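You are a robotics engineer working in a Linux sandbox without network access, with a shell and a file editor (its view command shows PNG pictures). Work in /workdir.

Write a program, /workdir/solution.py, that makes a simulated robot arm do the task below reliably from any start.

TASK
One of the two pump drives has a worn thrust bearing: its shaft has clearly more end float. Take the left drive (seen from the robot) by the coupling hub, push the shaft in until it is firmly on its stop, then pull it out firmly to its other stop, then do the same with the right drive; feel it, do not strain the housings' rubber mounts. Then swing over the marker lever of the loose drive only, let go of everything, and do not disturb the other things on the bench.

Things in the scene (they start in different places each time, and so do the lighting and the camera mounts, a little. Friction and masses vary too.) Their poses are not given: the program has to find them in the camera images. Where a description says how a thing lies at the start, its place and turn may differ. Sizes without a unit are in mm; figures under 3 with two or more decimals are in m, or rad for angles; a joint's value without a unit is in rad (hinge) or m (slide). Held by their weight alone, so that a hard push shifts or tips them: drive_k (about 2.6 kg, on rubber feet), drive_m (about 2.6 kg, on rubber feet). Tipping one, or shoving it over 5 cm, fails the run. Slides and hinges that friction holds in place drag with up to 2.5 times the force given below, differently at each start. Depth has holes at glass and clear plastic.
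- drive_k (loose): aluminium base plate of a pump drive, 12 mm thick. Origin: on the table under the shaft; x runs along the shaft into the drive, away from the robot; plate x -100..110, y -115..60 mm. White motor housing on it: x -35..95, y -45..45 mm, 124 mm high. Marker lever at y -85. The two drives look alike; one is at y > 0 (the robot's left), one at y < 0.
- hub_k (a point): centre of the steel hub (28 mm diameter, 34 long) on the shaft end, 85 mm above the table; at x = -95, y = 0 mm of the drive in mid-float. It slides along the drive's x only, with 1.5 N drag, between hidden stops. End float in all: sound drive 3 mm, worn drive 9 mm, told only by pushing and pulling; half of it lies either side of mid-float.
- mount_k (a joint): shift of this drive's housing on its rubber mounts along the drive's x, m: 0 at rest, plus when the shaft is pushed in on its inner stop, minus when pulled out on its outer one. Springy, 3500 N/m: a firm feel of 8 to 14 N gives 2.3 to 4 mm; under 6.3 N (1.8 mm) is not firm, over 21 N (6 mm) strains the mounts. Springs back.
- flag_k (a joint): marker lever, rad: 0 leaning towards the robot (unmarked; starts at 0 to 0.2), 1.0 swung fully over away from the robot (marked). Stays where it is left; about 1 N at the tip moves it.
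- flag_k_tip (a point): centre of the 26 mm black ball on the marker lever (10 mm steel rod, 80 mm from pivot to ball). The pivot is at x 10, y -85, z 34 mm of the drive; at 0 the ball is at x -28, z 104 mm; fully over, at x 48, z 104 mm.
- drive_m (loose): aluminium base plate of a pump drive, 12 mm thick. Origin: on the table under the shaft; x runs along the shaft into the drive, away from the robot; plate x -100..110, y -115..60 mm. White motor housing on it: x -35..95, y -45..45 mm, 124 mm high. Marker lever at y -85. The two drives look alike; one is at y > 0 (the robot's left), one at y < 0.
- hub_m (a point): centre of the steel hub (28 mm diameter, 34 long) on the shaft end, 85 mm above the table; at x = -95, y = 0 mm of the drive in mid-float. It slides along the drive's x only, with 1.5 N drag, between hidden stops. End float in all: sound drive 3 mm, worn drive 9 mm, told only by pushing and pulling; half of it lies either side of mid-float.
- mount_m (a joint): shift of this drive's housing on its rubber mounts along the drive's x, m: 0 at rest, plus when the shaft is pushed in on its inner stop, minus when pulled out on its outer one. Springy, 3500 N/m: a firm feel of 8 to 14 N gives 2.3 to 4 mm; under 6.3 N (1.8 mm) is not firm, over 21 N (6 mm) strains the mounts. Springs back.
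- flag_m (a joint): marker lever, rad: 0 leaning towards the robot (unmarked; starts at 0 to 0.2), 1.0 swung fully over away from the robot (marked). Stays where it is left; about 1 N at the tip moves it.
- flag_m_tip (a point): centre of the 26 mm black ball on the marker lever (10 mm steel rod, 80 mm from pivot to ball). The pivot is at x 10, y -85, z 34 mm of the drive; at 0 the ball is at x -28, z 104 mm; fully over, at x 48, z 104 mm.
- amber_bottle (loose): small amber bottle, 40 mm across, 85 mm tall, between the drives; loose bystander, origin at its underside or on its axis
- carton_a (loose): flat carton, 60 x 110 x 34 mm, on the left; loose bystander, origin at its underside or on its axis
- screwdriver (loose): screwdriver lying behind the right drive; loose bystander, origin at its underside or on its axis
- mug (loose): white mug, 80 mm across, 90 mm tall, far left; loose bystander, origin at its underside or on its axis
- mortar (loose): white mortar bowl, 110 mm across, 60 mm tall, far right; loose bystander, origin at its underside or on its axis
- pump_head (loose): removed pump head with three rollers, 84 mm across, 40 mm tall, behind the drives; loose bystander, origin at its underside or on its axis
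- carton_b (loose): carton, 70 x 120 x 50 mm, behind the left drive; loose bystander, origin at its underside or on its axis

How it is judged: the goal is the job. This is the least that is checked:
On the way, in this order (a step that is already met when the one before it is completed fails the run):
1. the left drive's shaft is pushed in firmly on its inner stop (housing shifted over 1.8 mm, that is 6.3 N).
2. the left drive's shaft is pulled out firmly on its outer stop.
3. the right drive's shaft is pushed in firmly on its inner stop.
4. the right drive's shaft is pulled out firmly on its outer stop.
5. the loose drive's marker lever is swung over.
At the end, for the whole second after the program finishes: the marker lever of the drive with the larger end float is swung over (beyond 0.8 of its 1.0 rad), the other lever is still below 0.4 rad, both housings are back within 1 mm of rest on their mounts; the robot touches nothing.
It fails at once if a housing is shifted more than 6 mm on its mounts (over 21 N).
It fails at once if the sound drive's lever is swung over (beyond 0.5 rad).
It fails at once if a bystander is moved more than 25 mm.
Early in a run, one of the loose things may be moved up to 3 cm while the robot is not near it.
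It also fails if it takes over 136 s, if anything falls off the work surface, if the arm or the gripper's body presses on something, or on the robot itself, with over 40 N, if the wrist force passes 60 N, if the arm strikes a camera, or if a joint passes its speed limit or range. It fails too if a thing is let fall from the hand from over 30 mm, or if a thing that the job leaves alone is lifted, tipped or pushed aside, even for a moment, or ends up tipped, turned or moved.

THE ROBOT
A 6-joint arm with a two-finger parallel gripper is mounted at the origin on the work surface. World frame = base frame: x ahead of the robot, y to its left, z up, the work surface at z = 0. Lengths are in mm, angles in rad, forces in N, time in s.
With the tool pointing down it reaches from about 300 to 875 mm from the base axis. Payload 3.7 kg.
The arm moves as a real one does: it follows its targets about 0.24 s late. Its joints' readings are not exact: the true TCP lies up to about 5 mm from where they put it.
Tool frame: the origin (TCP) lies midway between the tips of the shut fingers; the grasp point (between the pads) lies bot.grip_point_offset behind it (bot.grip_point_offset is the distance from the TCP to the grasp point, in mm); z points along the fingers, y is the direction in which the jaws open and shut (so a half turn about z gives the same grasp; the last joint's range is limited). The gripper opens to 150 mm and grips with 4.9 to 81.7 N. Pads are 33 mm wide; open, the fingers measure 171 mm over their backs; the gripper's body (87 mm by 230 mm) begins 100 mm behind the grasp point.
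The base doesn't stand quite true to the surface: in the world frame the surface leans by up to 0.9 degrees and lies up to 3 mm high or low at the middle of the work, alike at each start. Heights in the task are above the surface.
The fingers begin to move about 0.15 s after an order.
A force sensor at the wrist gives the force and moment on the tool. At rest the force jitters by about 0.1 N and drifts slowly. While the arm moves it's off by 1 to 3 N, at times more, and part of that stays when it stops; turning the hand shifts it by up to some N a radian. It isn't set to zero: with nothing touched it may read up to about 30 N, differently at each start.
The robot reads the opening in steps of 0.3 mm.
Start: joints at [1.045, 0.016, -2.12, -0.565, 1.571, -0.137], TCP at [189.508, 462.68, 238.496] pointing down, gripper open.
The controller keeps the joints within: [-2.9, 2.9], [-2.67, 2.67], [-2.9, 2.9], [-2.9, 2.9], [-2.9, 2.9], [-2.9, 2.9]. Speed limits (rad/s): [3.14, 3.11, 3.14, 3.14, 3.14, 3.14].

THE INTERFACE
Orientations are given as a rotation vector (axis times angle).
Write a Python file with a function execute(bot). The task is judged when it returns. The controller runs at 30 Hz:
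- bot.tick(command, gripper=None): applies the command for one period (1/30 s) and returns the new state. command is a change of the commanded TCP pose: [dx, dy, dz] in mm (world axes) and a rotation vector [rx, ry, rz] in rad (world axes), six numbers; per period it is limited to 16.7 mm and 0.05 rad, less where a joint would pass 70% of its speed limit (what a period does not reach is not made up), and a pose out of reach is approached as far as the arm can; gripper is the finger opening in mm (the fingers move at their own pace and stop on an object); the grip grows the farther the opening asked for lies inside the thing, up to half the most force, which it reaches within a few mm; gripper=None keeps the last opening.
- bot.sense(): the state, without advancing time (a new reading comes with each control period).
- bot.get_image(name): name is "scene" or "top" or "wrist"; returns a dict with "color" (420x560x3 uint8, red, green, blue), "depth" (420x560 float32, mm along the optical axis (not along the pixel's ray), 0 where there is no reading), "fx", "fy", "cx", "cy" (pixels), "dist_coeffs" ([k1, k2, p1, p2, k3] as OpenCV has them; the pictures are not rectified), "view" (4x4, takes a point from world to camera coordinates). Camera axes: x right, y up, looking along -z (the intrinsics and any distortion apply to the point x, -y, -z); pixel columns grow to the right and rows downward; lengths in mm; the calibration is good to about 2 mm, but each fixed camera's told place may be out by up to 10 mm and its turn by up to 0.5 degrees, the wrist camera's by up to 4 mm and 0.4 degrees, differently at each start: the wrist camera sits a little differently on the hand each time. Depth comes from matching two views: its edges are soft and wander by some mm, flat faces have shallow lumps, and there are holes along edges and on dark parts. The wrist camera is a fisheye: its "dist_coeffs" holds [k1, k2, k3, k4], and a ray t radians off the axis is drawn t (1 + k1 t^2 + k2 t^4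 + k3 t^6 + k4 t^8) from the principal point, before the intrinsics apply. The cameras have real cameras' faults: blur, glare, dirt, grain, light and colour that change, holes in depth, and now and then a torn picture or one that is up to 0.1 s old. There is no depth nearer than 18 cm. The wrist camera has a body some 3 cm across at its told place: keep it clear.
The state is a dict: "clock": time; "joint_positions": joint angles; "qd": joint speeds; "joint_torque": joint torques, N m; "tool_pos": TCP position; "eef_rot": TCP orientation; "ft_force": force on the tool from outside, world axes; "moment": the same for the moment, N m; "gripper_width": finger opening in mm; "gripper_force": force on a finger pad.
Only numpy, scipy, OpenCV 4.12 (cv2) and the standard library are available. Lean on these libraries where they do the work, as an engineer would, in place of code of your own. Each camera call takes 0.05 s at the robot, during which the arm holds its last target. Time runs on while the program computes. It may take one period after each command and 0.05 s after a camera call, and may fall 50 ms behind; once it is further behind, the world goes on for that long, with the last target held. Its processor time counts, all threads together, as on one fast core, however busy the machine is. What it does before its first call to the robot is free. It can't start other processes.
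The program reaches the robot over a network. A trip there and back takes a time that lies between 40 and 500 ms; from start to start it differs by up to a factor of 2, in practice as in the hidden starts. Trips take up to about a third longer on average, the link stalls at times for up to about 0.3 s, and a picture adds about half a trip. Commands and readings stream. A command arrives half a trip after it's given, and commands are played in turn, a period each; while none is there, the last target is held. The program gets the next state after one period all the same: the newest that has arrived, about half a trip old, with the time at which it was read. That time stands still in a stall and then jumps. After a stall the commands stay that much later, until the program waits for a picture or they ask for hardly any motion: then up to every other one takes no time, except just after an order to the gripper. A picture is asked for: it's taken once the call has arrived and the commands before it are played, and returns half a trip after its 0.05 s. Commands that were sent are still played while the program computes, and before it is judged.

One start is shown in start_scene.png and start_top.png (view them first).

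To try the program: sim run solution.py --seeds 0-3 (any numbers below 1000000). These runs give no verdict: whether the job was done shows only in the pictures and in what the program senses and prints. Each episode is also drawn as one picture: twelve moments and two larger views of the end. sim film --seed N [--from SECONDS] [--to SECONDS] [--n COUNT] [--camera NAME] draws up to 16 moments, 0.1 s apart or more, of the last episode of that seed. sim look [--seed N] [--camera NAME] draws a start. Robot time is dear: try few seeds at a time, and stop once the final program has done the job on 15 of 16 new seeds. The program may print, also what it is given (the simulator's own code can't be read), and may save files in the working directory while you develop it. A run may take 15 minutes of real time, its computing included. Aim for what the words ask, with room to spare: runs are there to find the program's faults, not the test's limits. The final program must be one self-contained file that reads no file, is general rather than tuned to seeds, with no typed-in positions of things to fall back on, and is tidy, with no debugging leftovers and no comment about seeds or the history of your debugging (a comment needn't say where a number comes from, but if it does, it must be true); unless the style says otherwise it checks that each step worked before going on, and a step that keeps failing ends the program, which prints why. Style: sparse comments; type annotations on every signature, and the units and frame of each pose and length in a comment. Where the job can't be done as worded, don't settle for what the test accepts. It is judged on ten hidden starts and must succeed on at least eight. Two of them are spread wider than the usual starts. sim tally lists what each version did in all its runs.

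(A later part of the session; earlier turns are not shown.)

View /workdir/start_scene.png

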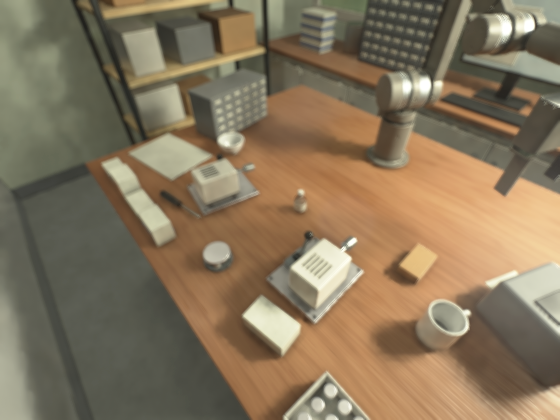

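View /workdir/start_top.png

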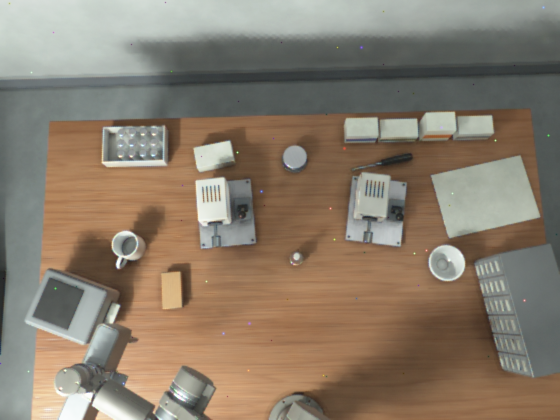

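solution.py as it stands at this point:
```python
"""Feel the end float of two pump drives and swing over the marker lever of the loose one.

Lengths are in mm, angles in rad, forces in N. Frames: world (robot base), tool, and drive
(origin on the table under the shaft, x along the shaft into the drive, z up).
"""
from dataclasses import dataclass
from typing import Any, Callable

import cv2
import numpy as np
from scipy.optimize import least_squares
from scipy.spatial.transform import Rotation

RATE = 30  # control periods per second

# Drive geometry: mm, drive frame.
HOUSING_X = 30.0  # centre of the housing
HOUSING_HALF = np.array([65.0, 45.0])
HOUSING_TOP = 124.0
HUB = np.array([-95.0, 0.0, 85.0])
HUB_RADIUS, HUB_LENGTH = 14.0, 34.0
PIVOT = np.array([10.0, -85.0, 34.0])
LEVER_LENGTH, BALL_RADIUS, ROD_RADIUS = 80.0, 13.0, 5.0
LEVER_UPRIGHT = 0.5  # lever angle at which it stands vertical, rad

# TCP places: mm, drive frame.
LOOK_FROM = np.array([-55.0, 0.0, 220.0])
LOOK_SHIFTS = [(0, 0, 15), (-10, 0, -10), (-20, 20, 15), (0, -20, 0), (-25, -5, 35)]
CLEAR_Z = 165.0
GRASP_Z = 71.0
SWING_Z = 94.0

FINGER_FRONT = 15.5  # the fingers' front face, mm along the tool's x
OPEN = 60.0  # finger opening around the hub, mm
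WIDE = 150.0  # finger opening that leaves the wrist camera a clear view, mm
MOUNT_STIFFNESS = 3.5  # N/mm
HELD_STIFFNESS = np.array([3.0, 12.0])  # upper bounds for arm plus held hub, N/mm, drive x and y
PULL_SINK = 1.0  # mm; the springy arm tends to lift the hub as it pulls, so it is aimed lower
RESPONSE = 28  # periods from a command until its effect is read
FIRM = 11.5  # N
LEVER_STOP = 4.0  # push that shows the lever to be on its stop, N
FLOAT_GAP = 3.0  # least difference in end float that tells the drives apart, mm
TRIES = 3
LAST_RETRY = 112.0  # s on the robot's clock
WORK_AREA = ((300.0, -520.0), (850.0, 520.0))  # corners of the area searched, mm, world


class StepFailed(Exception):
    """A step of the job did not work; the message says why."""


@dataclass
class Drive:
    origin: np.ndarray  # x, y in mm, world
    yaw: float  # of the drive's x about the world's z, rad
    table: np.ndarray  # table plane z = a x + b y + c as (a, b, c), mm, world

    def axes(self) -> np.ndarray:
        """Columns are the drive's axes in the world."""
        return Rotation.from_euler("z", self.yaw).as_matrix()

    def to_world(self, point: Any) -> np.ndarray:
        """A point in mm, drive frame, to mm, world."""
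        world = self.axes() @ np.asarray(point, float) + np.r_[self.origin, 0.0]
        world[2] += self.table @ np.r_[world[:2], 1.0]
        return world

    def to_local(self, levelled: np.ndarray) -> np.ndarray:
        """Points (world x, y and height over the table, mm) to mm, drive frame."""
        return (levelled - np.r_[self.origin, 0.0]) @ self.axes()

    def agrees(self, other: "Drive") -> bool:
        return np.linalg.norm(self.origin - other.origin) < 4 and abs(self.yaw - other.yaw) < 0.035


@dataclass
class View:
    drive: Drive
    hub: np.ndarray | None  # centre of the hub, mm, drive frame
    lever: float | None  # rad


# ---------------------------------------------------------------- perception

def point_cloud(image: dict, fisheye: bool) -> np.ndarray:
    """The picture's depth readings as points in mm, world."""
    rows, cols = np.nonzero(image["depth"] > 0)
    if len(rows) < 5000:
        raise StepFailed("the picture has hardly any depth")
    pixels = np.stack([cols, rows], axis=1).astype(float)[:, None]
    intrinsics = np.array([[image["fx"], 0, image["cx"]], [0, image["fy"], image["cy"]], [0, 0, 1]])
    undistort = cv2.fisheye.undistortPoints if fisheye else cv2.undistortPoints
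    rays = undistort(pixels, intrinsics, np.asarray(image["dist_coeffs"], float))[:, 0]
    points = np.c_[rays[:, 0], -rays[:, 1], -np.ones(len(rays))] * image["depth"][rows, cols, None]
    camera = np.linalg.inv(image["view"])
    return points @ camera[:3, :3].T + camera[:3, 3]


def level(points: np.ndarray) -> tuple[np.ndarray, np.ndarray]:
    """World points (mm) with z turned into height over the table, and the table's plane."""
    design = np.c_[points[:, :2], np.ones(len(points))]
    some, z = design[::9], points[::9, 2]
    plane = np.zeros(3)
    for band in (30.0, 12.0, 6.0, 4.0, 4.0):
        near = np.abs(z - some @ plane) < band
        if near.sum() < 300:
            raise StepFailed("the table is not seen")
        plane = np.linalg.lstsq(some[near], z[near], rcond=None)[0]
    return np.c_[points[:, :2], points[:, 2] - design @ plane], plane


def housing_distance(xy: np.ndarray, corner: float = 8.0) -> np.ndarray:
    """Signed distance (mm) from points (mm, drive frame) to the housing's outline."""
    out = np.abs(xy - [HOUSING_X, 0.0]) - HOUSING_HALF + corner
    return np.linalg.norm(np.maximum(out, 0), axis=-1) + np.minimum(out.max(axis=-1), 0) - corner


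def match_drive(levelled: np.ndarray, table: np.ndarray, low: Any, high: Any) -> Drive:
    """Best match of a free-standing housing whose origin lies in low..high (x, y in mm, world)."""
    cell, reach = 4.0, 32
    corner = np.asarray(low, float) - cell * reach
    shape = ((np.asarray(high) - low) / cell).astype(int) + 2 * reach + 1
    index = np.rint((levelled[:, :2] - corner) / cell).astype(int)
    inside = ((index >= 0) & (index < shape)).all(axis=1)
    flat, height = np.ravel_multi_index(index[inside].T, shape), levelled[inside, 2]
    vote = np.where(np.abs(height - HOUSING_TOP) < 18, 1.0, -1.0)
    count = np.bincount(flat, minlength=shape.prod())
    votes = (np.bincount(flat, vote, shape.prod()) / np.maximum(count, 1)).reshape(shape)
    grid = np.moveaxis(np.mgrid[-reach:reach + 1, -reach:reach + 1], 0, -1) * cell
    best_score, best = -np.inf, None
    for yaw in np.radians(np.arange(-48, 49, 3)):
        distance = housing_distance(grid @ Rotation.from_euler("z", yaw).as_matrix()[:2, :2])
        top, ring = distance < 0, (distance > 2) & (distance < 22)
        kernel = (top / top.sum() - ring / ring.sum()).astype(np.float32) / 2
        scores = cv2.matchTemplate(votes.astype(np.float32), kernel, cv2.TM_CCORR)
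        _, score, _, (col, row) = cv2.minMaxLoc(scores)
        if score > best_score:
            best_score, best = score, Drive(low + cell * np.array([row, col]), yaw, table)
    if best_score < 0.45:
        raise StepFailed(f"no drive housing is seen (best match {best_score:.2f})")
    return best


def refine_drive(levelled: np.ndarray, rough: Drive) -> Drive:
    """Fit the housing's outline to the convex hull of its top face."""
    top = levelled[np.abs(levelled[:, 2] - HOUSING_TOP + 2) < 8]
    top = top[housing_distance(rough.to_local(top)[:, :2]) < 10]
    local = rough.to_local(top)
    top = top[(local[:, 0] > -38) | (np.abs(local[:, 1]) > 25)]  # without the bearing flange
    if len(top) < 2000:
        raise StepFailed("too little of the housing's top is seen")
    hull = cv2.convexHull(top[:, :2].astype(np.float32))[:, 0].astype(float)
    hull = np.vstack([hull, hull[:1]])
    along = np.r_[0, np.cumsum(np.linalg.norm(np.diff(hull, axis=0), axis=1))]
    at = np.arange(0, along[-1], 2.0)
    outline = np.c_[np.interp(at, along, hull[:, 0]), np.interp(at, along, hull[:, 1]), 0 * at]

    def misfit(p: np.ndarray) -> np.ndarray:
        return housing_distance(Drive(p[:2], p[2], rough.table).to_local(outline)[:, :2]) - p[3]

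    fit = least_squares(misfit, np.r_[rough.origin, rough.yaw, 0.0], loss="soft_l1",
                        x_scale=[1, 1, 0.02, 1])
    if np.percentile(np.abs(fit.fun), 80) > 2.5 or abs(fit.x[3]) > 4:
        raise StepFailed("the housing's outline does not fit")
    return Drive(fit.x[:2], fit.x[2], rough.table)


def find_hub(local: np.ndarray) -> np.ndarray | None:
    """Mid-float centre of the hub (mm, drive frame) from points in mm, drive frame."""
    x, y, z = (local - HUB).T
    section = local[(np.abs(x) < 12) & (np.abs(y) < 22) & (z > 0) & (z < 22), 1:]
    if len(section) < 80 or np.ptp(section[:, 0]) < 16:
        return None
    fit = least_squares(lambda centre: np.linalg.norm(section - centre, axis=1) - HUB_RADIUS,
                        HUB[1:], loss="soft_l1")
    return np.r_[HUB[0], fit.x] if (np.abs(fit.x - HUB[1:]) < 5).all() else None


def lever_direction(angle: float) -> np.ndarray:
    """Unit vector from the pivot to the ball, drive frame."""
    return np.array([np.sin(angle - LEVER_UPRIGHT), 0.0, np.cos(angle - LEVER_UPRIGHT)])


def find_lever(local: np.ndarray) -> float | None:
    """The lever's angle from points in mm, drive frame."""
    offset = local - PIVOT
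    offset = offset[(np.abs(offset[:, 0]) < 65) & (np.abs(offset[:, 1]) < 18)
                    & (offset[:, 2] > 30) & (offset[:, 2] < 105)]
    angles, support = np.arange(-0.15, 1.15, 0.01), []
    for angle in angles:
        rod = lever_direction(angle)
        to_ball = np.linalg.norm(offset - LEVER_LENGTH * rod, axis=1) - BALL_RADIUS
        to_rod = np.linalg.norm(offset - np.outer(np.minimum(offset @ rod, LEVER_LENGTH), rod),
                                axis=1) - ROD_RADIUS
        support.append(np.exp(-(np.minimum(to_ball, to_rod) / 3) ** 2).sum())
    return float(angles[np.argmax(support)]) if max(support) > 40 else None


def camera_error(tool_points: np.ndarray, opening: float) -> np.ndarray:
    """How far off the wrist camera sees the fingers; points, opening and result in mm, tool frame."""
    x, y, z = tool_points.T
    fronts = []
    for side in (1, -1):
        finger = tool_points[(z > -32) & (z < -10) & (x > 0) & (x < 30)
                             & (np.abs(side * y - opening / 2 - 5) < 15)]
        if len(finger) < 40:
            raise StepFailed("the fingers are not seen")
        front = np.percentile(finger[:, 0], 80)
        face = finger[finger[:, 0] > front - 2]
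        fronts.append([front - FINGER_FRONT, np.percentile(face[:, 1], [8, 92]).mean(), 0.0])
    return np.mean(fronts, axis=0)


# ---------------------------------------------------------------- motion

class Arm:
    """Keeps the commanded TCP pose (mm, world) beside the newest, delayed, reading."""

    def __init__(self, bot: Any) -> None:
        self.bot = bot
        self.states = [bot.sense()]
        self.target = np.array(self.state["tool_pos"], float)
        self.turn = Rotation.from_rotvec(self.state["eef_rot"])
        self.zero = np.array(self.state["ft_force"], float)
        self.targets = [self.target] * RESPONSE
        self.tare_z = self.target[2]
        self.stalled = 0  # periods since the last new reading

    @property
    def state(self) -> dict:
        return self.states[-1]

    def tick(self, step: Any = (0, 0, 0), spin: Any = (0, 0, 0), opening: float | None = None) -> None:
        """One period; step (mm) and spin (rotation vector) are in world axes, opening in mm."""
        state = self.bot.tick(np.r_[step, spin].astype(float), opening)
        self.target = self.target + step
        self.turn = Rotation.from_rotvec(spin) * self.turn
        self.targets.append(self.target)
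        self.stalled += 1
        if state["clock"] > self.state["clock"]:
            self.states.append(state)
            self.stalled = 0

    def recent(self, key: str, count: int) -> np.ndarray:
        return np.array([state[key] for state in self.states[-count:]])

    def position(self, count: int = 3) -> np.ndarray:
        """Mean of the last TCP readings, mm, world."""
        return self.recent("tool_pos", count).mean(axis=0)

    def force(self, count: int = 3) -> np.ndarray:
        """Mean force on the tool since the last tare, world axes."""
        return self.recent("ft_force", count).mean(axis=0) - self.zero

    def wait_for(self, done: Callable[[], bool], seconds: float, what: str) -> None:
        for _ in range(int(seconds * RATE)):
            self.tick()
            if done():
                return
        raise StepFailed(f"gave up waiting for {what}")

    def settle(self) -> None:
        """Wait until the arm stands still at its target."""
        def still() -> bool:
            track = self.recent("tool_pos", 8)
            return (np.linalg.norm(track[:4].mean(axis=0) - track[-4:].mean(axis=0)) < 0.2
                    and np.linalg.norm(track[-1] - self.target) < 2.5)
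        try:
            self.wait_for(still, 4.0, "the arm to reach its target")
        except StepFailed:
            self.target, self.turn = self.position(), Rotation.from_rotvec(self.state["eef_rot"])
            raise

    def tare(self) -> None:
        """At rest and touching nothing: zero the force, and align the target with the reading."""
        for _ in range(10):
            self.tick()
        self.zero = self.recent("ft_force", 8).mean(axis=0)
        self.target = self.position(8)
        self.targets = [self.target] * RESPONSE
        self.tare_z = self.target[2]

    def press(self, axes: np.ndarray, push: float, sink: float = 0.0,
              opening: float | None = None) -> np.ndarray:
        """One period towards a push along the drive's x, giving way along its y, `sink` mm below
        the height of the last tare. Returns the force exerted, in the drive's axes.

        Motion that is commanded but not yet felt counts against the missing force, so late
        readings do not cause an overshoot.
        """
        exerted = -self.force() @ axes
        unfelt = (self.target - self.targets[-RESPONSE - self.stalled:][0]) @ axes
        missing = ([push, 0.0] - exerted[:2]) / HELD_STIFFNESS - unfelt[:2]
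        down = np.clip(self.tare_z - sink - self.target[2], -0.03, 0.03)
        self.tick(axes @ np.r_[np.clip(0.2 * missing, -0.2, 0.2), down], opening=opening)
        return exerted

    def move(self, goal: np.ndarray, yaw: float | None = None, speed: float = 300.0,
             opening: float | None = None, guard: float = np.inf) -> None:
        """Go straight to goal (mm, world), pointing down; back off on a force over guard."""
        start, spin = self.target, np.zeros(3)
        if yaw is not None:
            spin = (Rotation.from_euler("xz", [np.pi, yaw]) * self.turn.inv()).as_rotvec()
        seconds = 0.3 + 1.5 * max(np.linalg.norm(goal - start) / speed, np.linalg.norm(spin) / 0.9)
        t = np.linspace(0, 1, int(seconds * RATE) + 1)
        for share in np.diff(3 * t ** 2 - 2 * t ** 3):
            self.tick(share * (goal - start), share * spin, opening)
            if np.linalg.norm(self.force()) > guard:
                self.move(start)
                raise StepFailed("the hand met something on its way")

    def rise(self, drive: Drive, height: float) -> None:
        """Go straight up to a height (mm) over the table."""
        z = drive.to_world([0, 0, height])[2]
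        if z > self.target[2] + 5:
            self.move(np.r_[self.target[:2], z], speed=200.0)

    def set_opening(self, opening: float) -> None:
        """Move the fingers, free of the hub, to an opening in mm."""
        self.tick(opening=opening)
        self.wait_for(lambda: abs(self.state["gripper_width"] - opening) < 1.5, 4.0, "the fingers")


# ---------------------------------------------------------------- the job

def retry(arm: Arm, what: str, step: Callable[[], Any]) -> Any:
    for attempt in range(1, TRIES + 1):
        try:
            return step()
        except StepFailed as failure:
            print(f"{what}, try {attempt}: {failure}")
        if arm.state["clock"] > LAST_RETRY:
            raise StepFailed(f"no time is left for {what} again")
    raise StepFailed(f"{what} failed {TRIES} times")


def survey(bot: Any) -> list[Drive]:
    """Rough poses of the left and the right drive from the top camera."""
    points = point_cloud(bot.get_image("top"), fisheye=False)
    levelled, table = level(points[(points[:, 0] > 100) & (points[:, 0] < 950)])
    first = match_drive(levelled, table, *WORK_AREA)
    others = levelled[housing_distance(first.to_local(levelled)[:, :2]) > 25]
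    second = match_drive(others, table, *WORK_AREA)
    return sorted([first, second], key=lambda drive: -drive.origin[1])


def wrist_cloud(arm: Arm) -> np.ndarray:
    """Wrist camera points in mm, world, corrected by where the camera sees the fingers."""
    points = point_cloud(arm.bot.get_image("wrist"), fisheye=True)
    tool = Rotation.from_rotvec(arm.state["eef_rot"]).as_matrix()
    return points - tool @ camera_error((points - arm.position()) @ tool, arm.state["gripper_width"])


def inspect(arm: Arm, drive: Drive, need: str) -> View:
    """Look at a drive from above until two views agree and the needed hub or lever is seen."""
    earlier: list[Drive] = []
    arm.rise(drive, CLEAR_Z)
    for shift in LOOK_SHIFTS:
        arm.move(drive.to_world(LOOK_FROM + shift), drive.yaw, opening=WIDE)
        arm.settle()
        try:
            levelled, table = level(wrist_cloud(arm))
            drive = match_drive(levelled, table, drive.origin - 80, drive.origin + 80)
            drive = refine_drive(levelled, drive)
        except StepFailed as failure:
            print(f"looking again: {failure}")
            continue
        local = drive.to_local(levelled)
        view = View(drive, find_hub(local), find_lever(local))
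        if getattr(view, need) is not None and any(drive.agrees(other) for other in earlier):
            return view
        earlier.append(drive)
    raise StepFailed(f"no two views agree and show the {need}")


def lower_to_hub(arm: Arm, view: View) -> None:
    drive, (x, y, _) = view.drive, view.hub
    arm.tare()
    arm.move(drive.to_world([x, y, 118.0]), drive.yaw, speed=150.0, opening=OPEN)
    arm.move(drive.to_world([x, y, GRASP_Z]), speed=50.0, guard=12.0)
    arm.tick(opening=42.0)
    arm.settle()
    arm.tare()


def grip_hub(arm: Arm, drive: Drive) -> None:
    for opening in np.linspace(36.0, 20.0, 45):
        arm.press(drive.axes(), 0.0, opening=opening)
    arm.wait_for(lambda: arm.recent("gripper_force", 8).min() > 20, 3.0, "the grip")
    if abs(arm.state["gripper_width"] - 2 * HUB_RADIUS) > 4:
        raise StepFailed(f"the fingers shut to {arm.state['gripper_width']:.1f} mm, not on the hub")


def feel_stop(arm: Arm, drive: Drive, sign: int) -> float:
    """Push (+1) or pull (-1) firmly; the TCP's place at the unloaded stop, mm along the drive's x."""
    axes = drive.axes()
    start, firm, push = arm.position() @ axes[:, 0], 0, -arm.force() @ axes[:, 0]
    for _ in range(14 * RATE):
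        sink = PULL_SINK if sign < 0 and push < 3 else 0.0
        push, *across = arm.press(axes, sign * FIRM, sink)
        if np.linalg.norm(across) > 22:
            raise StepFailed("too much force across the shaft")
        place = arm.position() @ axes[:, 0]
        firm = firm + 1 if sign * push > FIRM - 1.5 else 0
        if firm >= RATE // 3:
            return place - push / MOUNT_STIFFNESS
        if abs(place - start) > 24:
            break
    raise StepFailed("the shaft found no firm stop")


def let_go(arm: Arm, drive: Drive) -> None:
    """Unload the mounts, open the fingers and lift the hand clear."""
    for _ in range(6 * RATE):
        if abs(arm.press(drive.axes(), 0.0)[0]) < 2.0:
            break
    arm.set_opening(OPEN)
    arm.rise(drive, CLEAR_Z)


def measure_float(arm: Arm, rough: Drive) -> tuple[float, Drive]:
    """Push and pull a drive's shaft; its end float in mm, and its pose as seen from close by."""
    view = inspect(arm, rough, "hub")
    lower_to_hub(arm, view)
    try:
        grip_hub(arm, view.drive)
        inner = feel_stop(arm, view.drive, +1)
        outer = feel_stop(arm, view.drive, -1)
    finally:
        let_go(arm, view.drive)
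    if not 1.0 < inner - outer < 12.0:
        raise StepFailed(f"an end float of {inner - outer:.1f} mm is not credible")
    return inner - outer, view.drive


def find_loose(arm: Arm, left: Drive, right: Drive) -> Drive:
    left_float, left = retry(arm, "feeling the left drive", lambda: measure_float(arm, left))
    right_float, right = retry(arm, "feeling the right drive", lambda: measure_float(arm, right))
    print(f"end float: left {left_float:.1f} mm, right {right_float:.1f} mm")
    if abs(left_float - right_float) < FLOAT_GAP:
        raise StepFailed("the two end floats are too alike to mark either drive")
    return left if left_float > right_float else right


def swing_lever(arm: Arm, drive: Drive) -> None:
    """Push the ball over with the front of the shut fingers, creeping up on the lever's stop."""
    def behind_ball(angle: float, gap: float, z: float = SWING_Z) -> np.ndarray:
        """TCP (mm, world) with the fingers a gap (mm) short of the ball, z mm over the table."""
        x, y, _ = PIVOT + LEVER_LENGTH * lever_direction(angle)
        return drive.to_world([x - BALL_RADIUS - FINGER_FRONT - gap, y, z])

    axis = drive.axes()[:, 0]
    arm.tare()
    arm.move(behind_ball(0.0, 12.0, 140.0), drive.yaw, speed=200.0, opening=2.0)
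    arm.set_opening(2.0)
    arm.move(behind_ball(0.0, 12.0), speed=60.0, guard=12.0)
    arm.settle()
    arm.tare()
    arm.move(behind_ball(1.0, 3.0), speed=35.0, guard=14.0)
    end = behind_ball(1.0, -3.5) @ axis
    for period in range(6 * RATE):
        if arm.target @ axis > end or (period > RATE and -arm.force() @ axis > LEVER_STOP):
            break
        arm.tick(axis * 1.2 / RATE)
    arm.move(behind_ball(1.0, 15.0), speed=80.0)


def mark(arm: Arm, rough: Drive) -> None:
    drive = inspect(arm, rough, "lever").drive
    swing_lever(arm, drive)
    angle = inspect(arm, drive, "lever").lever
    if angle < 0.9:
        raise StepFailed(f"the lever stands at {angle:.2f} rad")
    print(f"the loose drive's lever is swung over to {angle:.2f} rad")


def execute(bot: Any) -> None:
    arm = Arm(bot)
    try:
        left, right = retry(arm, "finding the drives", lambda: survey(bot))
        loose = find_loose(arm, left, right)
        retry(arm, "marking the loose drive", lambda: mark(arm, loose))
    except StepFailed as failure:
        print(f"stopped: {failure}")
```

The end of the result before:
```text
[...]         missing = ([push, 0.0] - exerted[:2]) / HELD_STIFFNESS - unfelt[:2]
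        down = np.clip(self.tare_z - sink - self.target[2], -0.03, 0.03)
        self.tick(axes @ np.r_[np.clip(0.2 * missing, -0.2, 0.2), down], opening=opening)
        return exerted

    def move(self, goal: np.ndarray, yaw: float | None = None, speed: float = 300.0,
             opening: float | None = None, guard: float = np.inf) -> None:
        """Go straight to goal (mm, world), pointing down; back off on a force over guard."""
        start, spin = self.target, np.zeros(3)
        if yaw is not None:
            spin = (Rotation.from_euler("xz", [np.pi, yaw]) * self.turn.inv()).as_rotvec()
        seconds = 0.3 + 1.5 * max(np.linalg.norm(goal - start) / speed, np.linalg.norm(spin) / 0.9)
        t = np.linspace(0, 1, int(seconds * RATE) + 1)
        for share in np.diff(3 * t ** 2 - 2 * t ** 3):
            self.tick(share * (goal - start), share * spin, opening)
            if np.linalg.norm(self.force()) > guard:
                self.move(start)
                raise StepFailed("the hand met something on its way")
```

```bash
cd /workdir; python3 - <<'E'
s=open('solution.py').read()
def r(a,b):
    global s
    assert a in s,a
    s=s.replace(a,b)
r("import numpy as np\n","import numpy as np\nfrom numpy.typing import ArrayLike\n")
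r("point: Any)","point: ArrayLike)")
r("low: Any, high: Any","low: ArrayLike, high: ArrayLike")
r('''    def tick(self, step: Any = (0, 0, 0), spin: Any = (0, 0, 0), opening: float | None = None) -> None:''','''    def tick(self, step: ArrayLike = (0, 0, 0), spin: ArrayLike = (0, 0, 0),
             opening: float | None = None) -> None:''')
r("best_score < 0.45","best_score < 0.4")
r('''def camera_error(tool_points: np.ndarray, opening: float) -> np.ndarray:
    """How far off the wrist camera sees the fingers; points, opening and result in mm, tool frame."""''','''def camera_error(tool_points: np.ndarray, opening: float) -> np.ndarray | None:
    """How far off the wrist camera sees the fingers, if it does; all in mm, tool frame."""''')
r('''            raise StepFailed("the fingers are not seen")''','''            return None''')
r('''    return points - tool @ camera_error((points - arm.position()) @ tool, arm.state["gripper_width"])
''','''    error = camera_error((points - arm.position()) @ tool, arm.state["gripper_width"])
    if error is not None:
        arm.camera_errors.append(error)
    return points - tool @ np.median(arm.camera_errors or [np.zeros(3)], axis=0)
''')
r('''        self.tare_z = self.target[2]
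        self.stalled''','''        self.tare_z = self.target[2]  # mm, world
        self.camera_errors: list[np.ndarray] = []  # mm, tool frame
        self.stalled''')
r('''need: str) -> View:
    """Look at a drive from above until two views agree and the needed hub or lever is seen."""''','''need: str = "drive") -> View:
    """Look at a drive from above until two views agree and the needed field of View is filled."""''')
r('inspect(arm, rough, "lever").drive','inspect(arm, rough).drive')
r('''            return place - push / MOUNT_STIFFNESS''','''            print(f"{'pushed in' if sign > 0 else 'pulled out'} with {abs(push):.1f} N")
            return place - push / MOUNT_STIFFNESS''')
r("    cell, reach = 4.0, 32\n","    cell, reach = 4.0, 32  # grid pitch in mm; template half-width in cells\n")
r('''"""Go straight to goal (mm, world), pointing down; back off on a force over guard."""''','''"""Go straight to goal (mm, world) at up to speed (mm/s), pointing down with the tool's x
        at yaw (world); back off on a force over guard."""''')
r("# TCP places: mm, drive frame.","# TCP places, offsets and heights: mm, drive frame.")
r('''def lower_to_hub(arm: Arm, view: View) -> None:
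    drive, (x, y, _) = view.drive, view.hub
''','''def lower_to_hub(arm: Arm, view: View) -> None:
    drive, (x, y, _) = view.drive, view.hub  # mm, drive frame
''')
r("drive.to_world([x, y, 118.0])","drive.to_world([x, y, OVER_HUB_Z])")
r("behind_ball(0.0, 12.0, 140.0)","behind_ball(0.0, 12.0, OVER_BALL_Z)")
r("GRASP_Z = 71.0\nSWING_Z = 94.0","OVER_HUB_Z, GRASP_Z = 118.0, 71.0\nOVER_BALL_Z, SWING_Z = 140.0, 94.0")
r('''def grip_hub(arm: Arm, drive: Drive) -> None:
''','''def grip_hub(arm: Arm, drive: Drive) -> None:
    """Shut the fingers slowly (openings in mm) while the arm gives way to centre itself."""
''')
r("PULL_SINK = 1.0  # mm; the","PULL_SINK = 1.0  # mm, world z; the")
r("    end = behind_ball(1.0, -3.5) @ axis\n","    end = behind_ball(1.0, -3.5) @ axis  # mm along the drive's x\n")
open('solution.py','w').write(s)
E
awk 'length>104' solution.py; sim run solution.py --seeds 100-105
```

```text
seed 100: ran (82.46 s, 0.92 s of it while the program computed)
  peaks (forces smoothed over 0.04 s; joint_speed as a share of its limit): {'wrist_N': 16.88, 'joint_speed': 0.26}
  printed:
    pushed in with 10.1 N
    pulled out with 10.4 N
    pushed in with 10.7 N
    pulled out with 10.4 N
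    end float: left 3.1 mm, right 9.1 mm
    the loose drive's lever is swung over to 1.01 rad
seed 101: ran (83.34 s, 1.08 s of it while the program computed)
  peaks (forces smoothed over 0.04 s; joint_speed as a share of its limit): {'wrist_N': 17.77, 'joint_speed': 0.17}
  printed:
    pushed in with 10.9 N
    pulled out with 10.2 N
    pushed in with 11.2 N
    pulled out with 10.5 N
    end float: left 9.1 mm, right 3.0 mm
    the loose drive's lever is swung over to 1.00 rad
seed 102: ran (81.98 s, 0.65 s of it while the program computed)
  peaks (forces smoothed over 0.04 s; joint_speed as a share of its limit): {'wrist_N': 16.57, 'joint_speed': 0.2}
  printed:
    pushed in with 11.0 N
    pulled out with 10.0 N
    pushed in with 10.9 N
    pulled out with 10.5 N
    end float: left 3.0 mm, right 9.0 mm
    the loose drive's lever is swung over to 1.01 rad
seed 103: ran (84.26 s, 0.8 s of it while the program computed)
  peaks (forces smoothed over 0.04 s; joint_speed as a share of its limit): {'wrist_N': 16.81, 'joint_speed': 0.21}
  printed:
    pushed in with 11.0 N
    pulled out with 10.9 N
    pushed in with 10.4 N
    pulled out with 10.3 N
    end float: left 9.1 mm, right 3.1 mm
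    the loose drive's lever is swung over to 1.00 rad
seed 104: ran (79.36 s, 0.48 s of it while the program computed)
  peaks (forces smoothed over 0.04 s; joint_speed as a share of its limit): {'wrist_N': 16.05, 'joint_speed': 0.18}
  printed:
    pushed in with 10.0 N
    pulled out with 10.3 N
    pushed in with 10.8 N
    pulled out with 10.8 N
    end float: left 3.0 mm, right 9.1 mm
    the loose drive's lever is swung over to 1.01 rad
seed 105: ran (77.52 s, 0.6 s of it while the program computed)
  peaks (forces smoothed over 0.04 s; joint_speed as a share of its limit): {'wrist_N': 16.95, 'joint_speed': 0.17}
  printed:
    pushed in with 10.6 N
    pulled out with 10.5 N
    pushed in with 10.2 N
    pulled out with 10.7 N
    end float: left 3.0 mm, right 9.1 mm
    the loose drive's lever is swung over to 1.02 rad
seed 100 drawn, picture: /workdir/pics/film_17_100.png
seed 101 drawn, picture: /workdir/pics/film_17_101.png
seed 102 drawn, picture: /workdir/pics/film_17_102.png
seed 103 drawn, picture: /workdir/pics/film_17_103.png
seed 104 drawn, picture: /workdir/pics/film_17_104.png
seed 105 drawn, picture: /workdir/pics/film_17_105.png
6 run
```

```bash
cd /workdir; sim run solution.py --seeds 106-115 | grep -v drawn | sed 's/peaks (.*): //' | tr '\n' ' ' | sed 's/seed /\nseed /g; s/  */ /g'
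```

```text

seed 106: ran (82.71 s, 0.92 s of it while the program computed) {'wrist_N': 17.5, 'joint_speed': 0.23} printed: pushed in with 10.4 N pulled out with 10.9 N pushed in with 10.8 N pulled out with 11.1 N end float: left 9.1 mm, right 3.1 mm the loose drive's lever is swung over to 1.01 rad 
seed 107: ran (77.87 s, 0.98 s of it while the program computed) {'wrist_N': 17.55, 'joint_speed': 0.18} printed: pushed in with 10.4 N pulled out with 10.9 N pushed in with 10.5 N pulled out with 10.4 N end float: left 3.1 mm, right 9.1 mm the loose drive's lever is swung over to 1.02 rad 
seed 108: ran (77.61 s, 1.02 s of it while the program computed) {'wrist_N': 17.32, 'joint_speed': 0.22} printed: pushed in with 10.7 N pulled out with 10.7 N pushed in with 10.8 N pulled out with 10.1 N end float: left 3.0 mm, right 9.1 mm the loose drive's lever is swung over to 1.01 rad 
seed 109: ran (87.13 s, 1.1 s of it while the program computed) {'wrist_N': 16.04, 'joint_speed': 0.24} printed: pushed in with 10.7 N pulled out with 10.3 N pushed in with 10.4 N pulled out with 10.5 N end float: left 9.0 mm, right 3.1 mm the loose drive's lever is swung over to 1.01 rad 
seed 110: ran (79.38 s, 0.64 s of it while the program computed) {'wrist_N': 17.06, 'joint_speed': 0.18} printed: pushed in with 10.4 N pulled out with 10.9 N pushed in with 10.6 N pulled out with 10.4 N end float: left 3.1 mm, right 9.1 mm the loose drive's lever is swung over to 1.00 rad 
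seed 111: ran (79.59 s, 0.53 s of it while the program computed) {'wrist_N': 18.17, 'joint_speed': 0.2} printed: pushed in with 10.9 N pulled out with 11.0 N pushed in with 10.5 N pulled out with 10.5 N end float: left 3.1 mm, right 9.1 mm the loose drive's lever is swung over to 1.02 rad 
seed 112: ran (80.71 s, 0.75 s of it while the program computed) {'wrist_N': 17.89, 'joint_speed': 0.19} printed: pushed in with 10.3 N pulled out with 10.6 N pushed in with 11.0 N pulled out with 10.5 N end float: left 3.0 mm, right 9.1 mm the loose drive's lever is swung over to 1.01 rad 
seed 113: ran (85.55 s, 0.52 s of it while the program computed) {'wrist_N': 16.27, 'joint_speed': 0.24} printed: pushed in with 10.8 N pulled out with 10.1 N pushed in with 10.2 N pulled out with 10.6 N end float: left 9.1 mm, right 3.0 mm the loose drive's lever is swung over to 1.01 rad 
seed 114: ran (79.45 s, 0.29 s of it while the program computed) {'wrist_N': 17.67, 'joint_speed': 0.19} printed: pushed in with 11.0 N pulled out with 11.0 N pushed in with 10.7 N pulled out with 10.6 N end float: left 9.0 mm, right 3.1 mm the loose drive's lever is swung over to 1.01 rad 
seed 115: ran (76.56 s, 0.52 s of it while the program computed) {'wrist_N': 17.36, 'joint_speed': 0.17} printed: pushed in with 10.3 N pulled out with 11.0 N pushed in with 10.8 N pulled out with 10.9 N end float: left 9.1 mm, right 3.0 mm the loose drive's lever is swung over to 1.01 rad 10 run
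```

```bash
cd /workdir; python3 - <<'E'
import cv2,glob,numpy as np
T=[];D=[]
for s in range(100,116):
    im=cv2.imread(sorted(glob.glob(f'pics/film_*_{s}.png'))[-1])
    t=cv2.resize(im[675+110:675+340,600+70:600+540],None,fx=1,fy=1);w=cv2.resize(im[675:675+300,170:430],(200,230));T.append(np.hstack([t,w]))
    a,b=im[20:225,:300],im[470:675,900:];D.append(np.hstack([a,b]))
T+= [T[0]*0]*2;D+=[D[0]*0]*2
cv2.imwrite('dev/a.png',np.vstack([np.hstack(T[i:i+3]) for i in range(0,18,3)]))
cv2.imwrite('dev/b.png',np.vstack([np.hstack(D[i:i+3]) for i in range(0,18,3)]))
E
sim tally; rm -rf __pycache__
```

View /workdir/dev/a.png

View /workdir/dev/b.png

```text
version 1, dev/probe.py: 1 runs, on seeds 0; peak wrist force 0 N, highest fall 0 mm, largest shift of a thing to be left alone 0 mm
version 2, dev/probe.py: 3 runs, on seeds 0-2; peak wrist force 1 N, highest fall 0 mm, largest shift of a thing to be left alone 0 mm
version 3, dev/logged.py: 1 runs, on seeds 1; peak wrist force 15 N, highest fall 0 mm, largest shift of a thing to be left alone 0 mm
version 4, dev/logged.py: 1 runs, on seeds 1; peak wrist force 47 N, highest fall 0 mm, largest shift of a thing to be left alone 0 mm
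version 5, dev/logged.py: 1 runs, on seeds 1; peak wrist force 23 N, highest fall 0 mm, largest shift of a thing to be left alone 0 mm
version 6, dev/logged.py: 4 runs, on seeds 0,2-4; peak wrist force 18 N, highest fall 0 mm, largest shift of a thing to be left alone 0 mm
version 7, solution.py as it stands: 16 runs, on seeds 100-115; peak wrist force 18 N, highest fall 0 mm, largest shift of a thing to be left alone 0 mm
```

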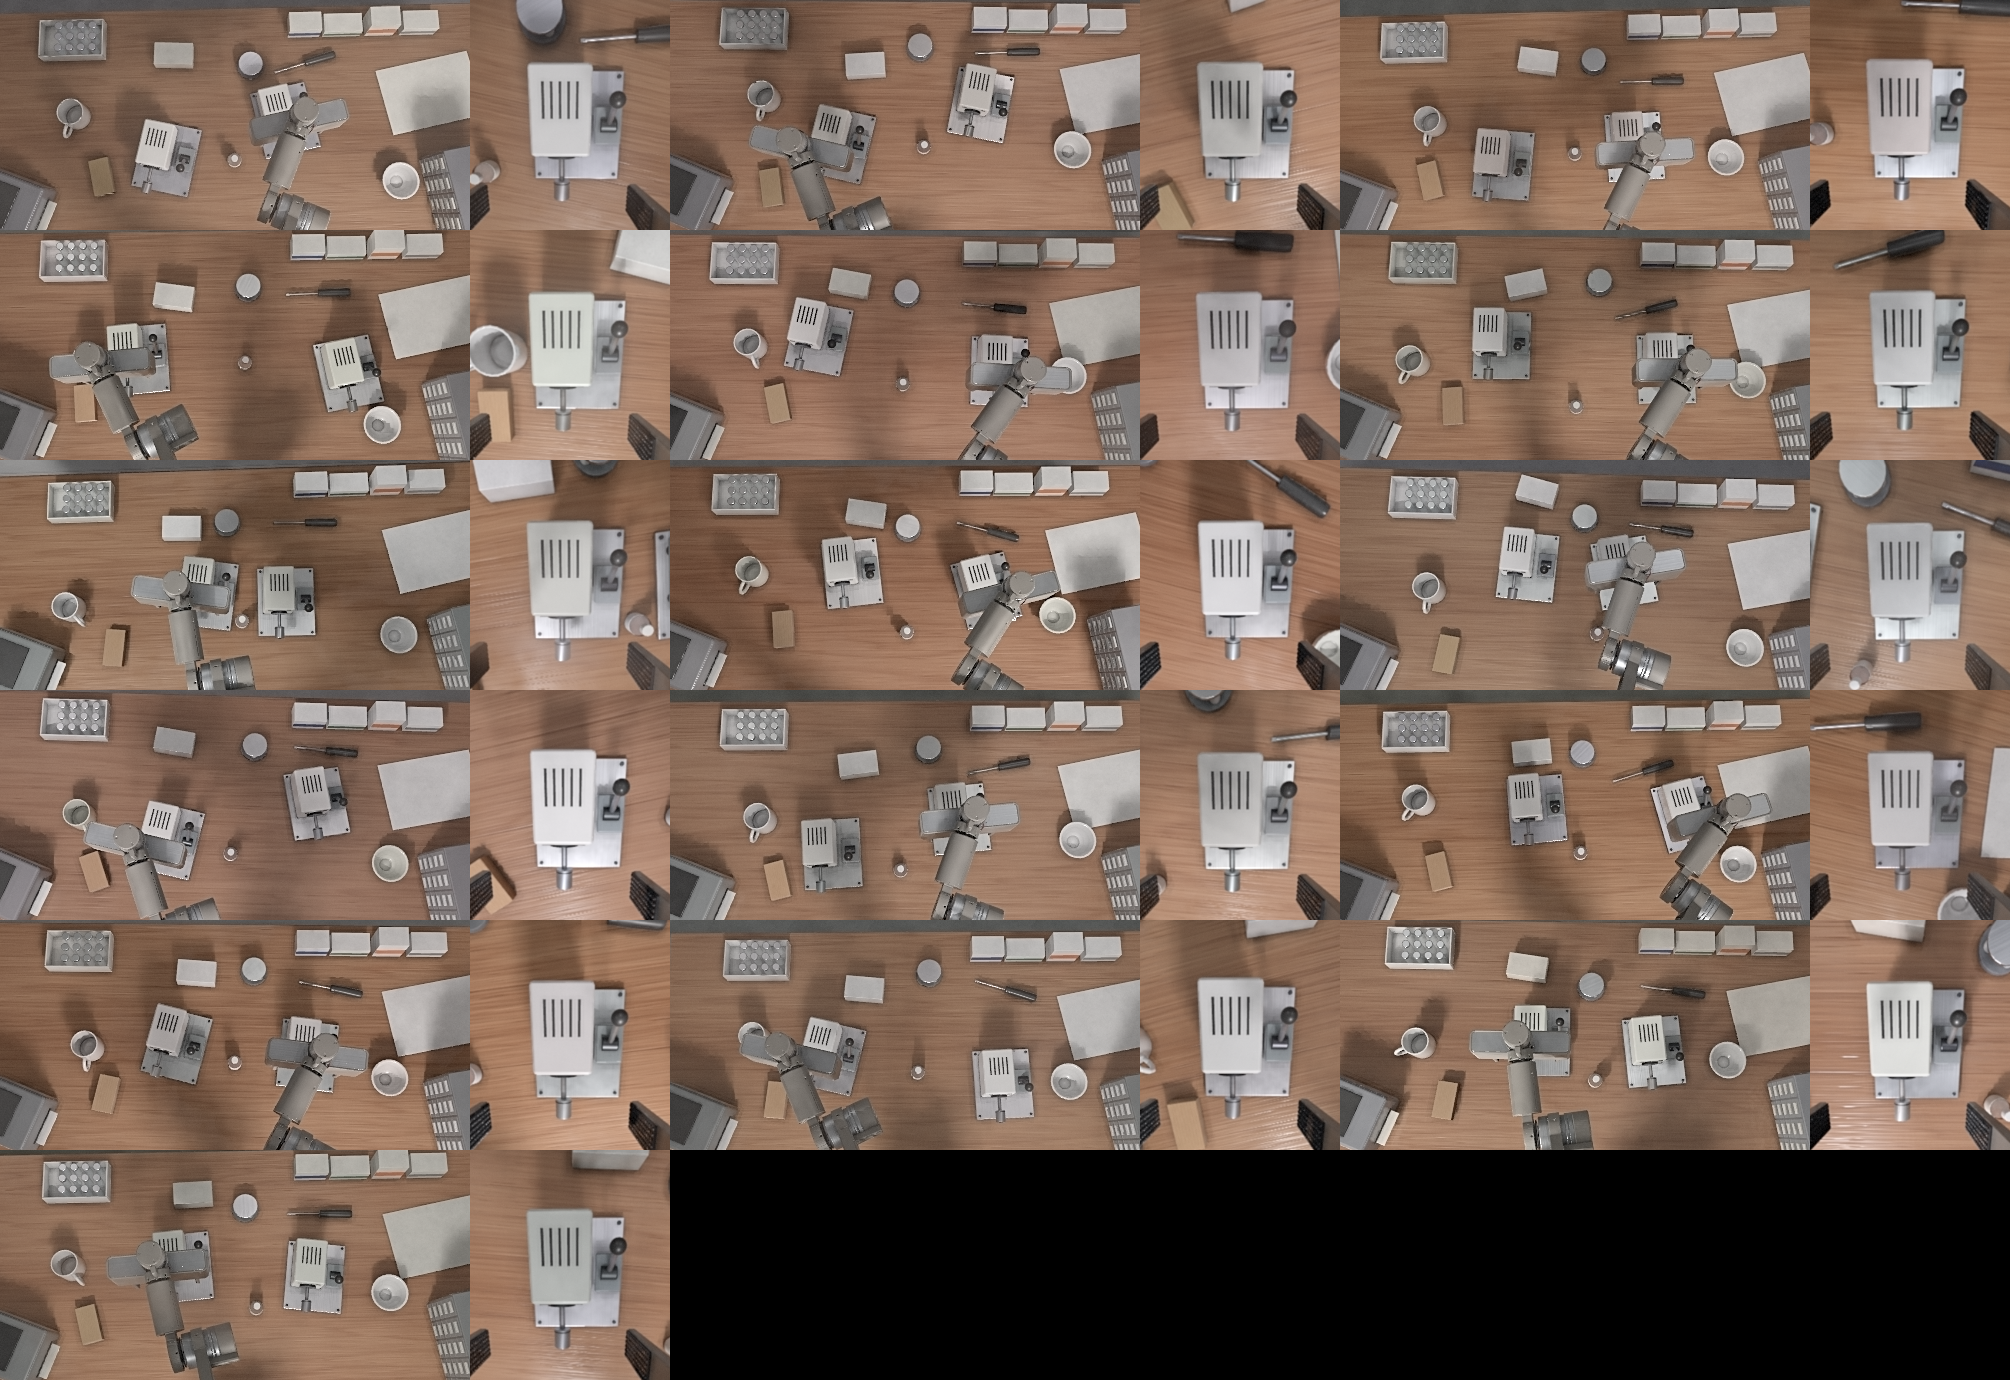

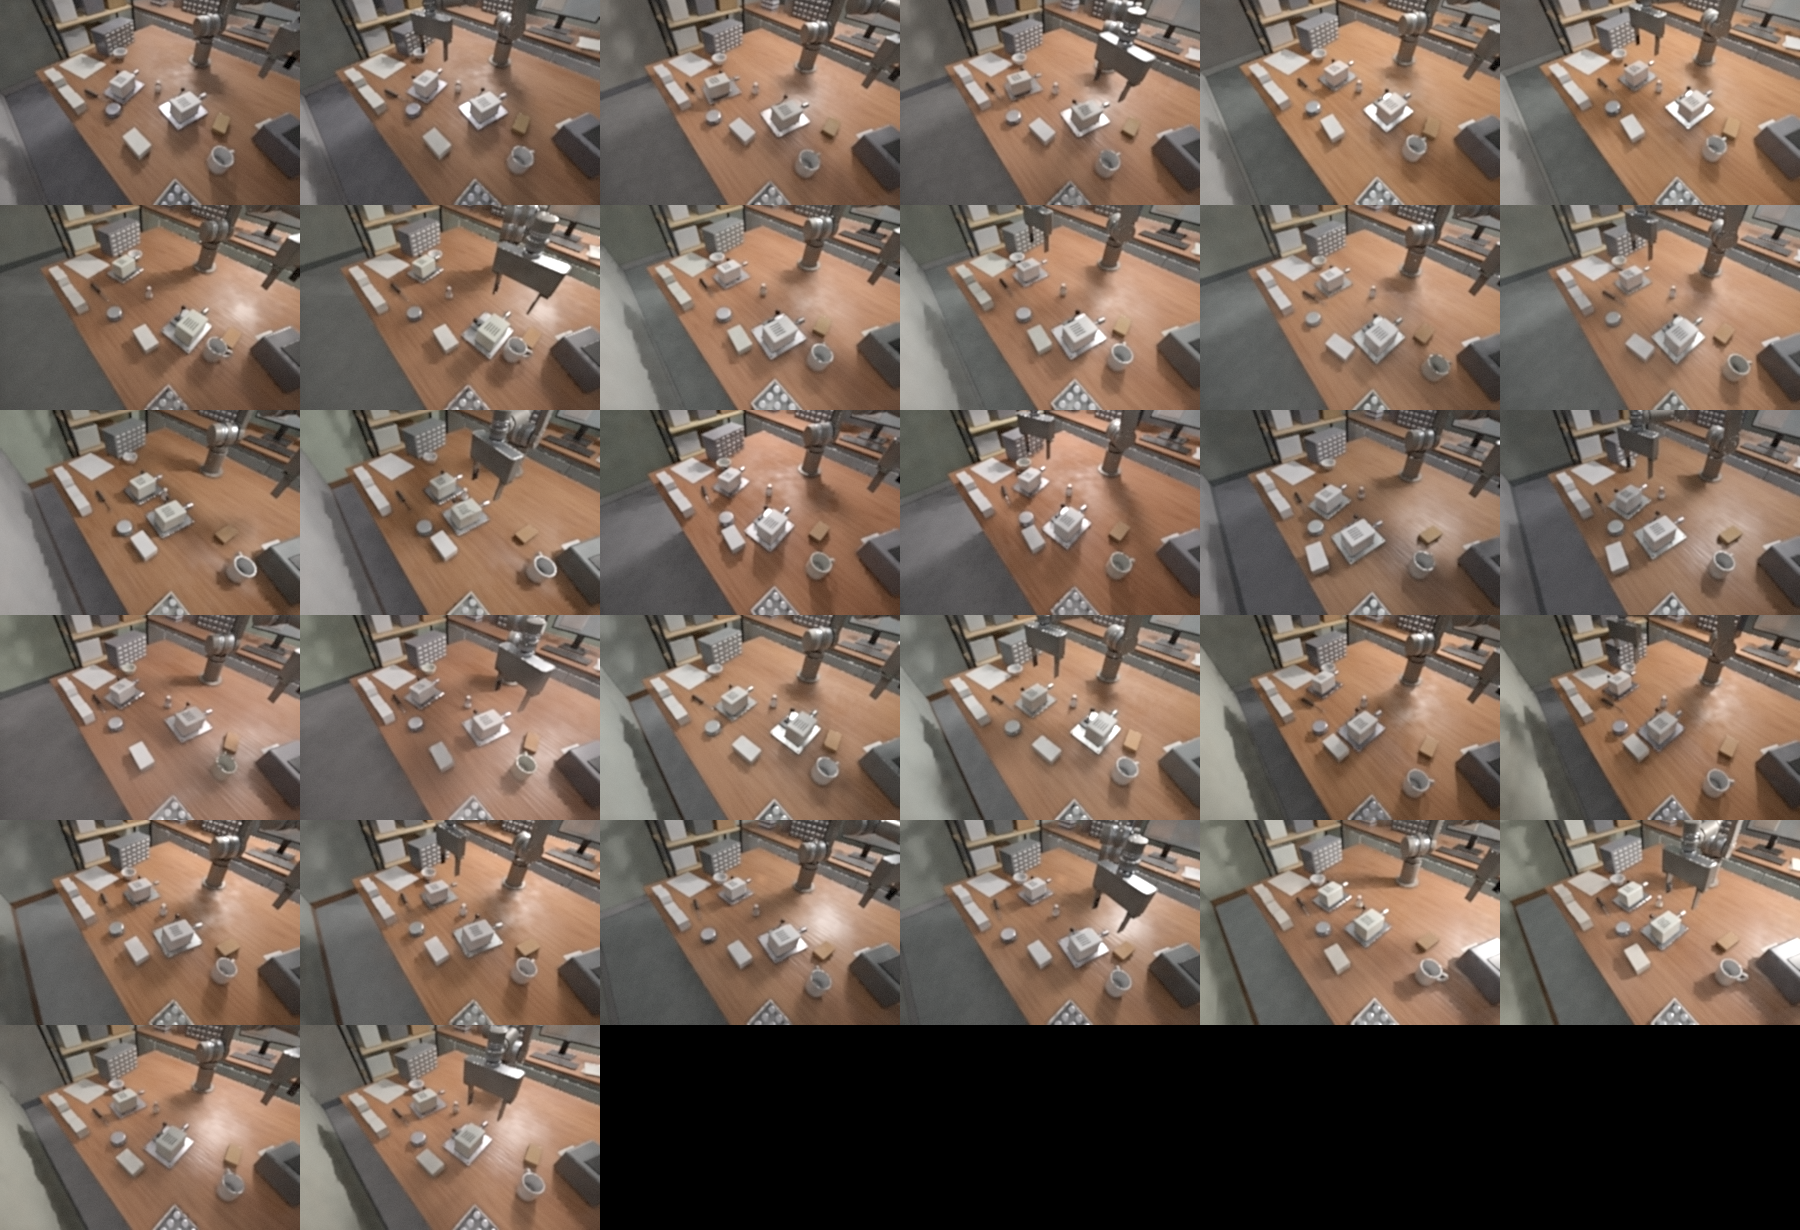

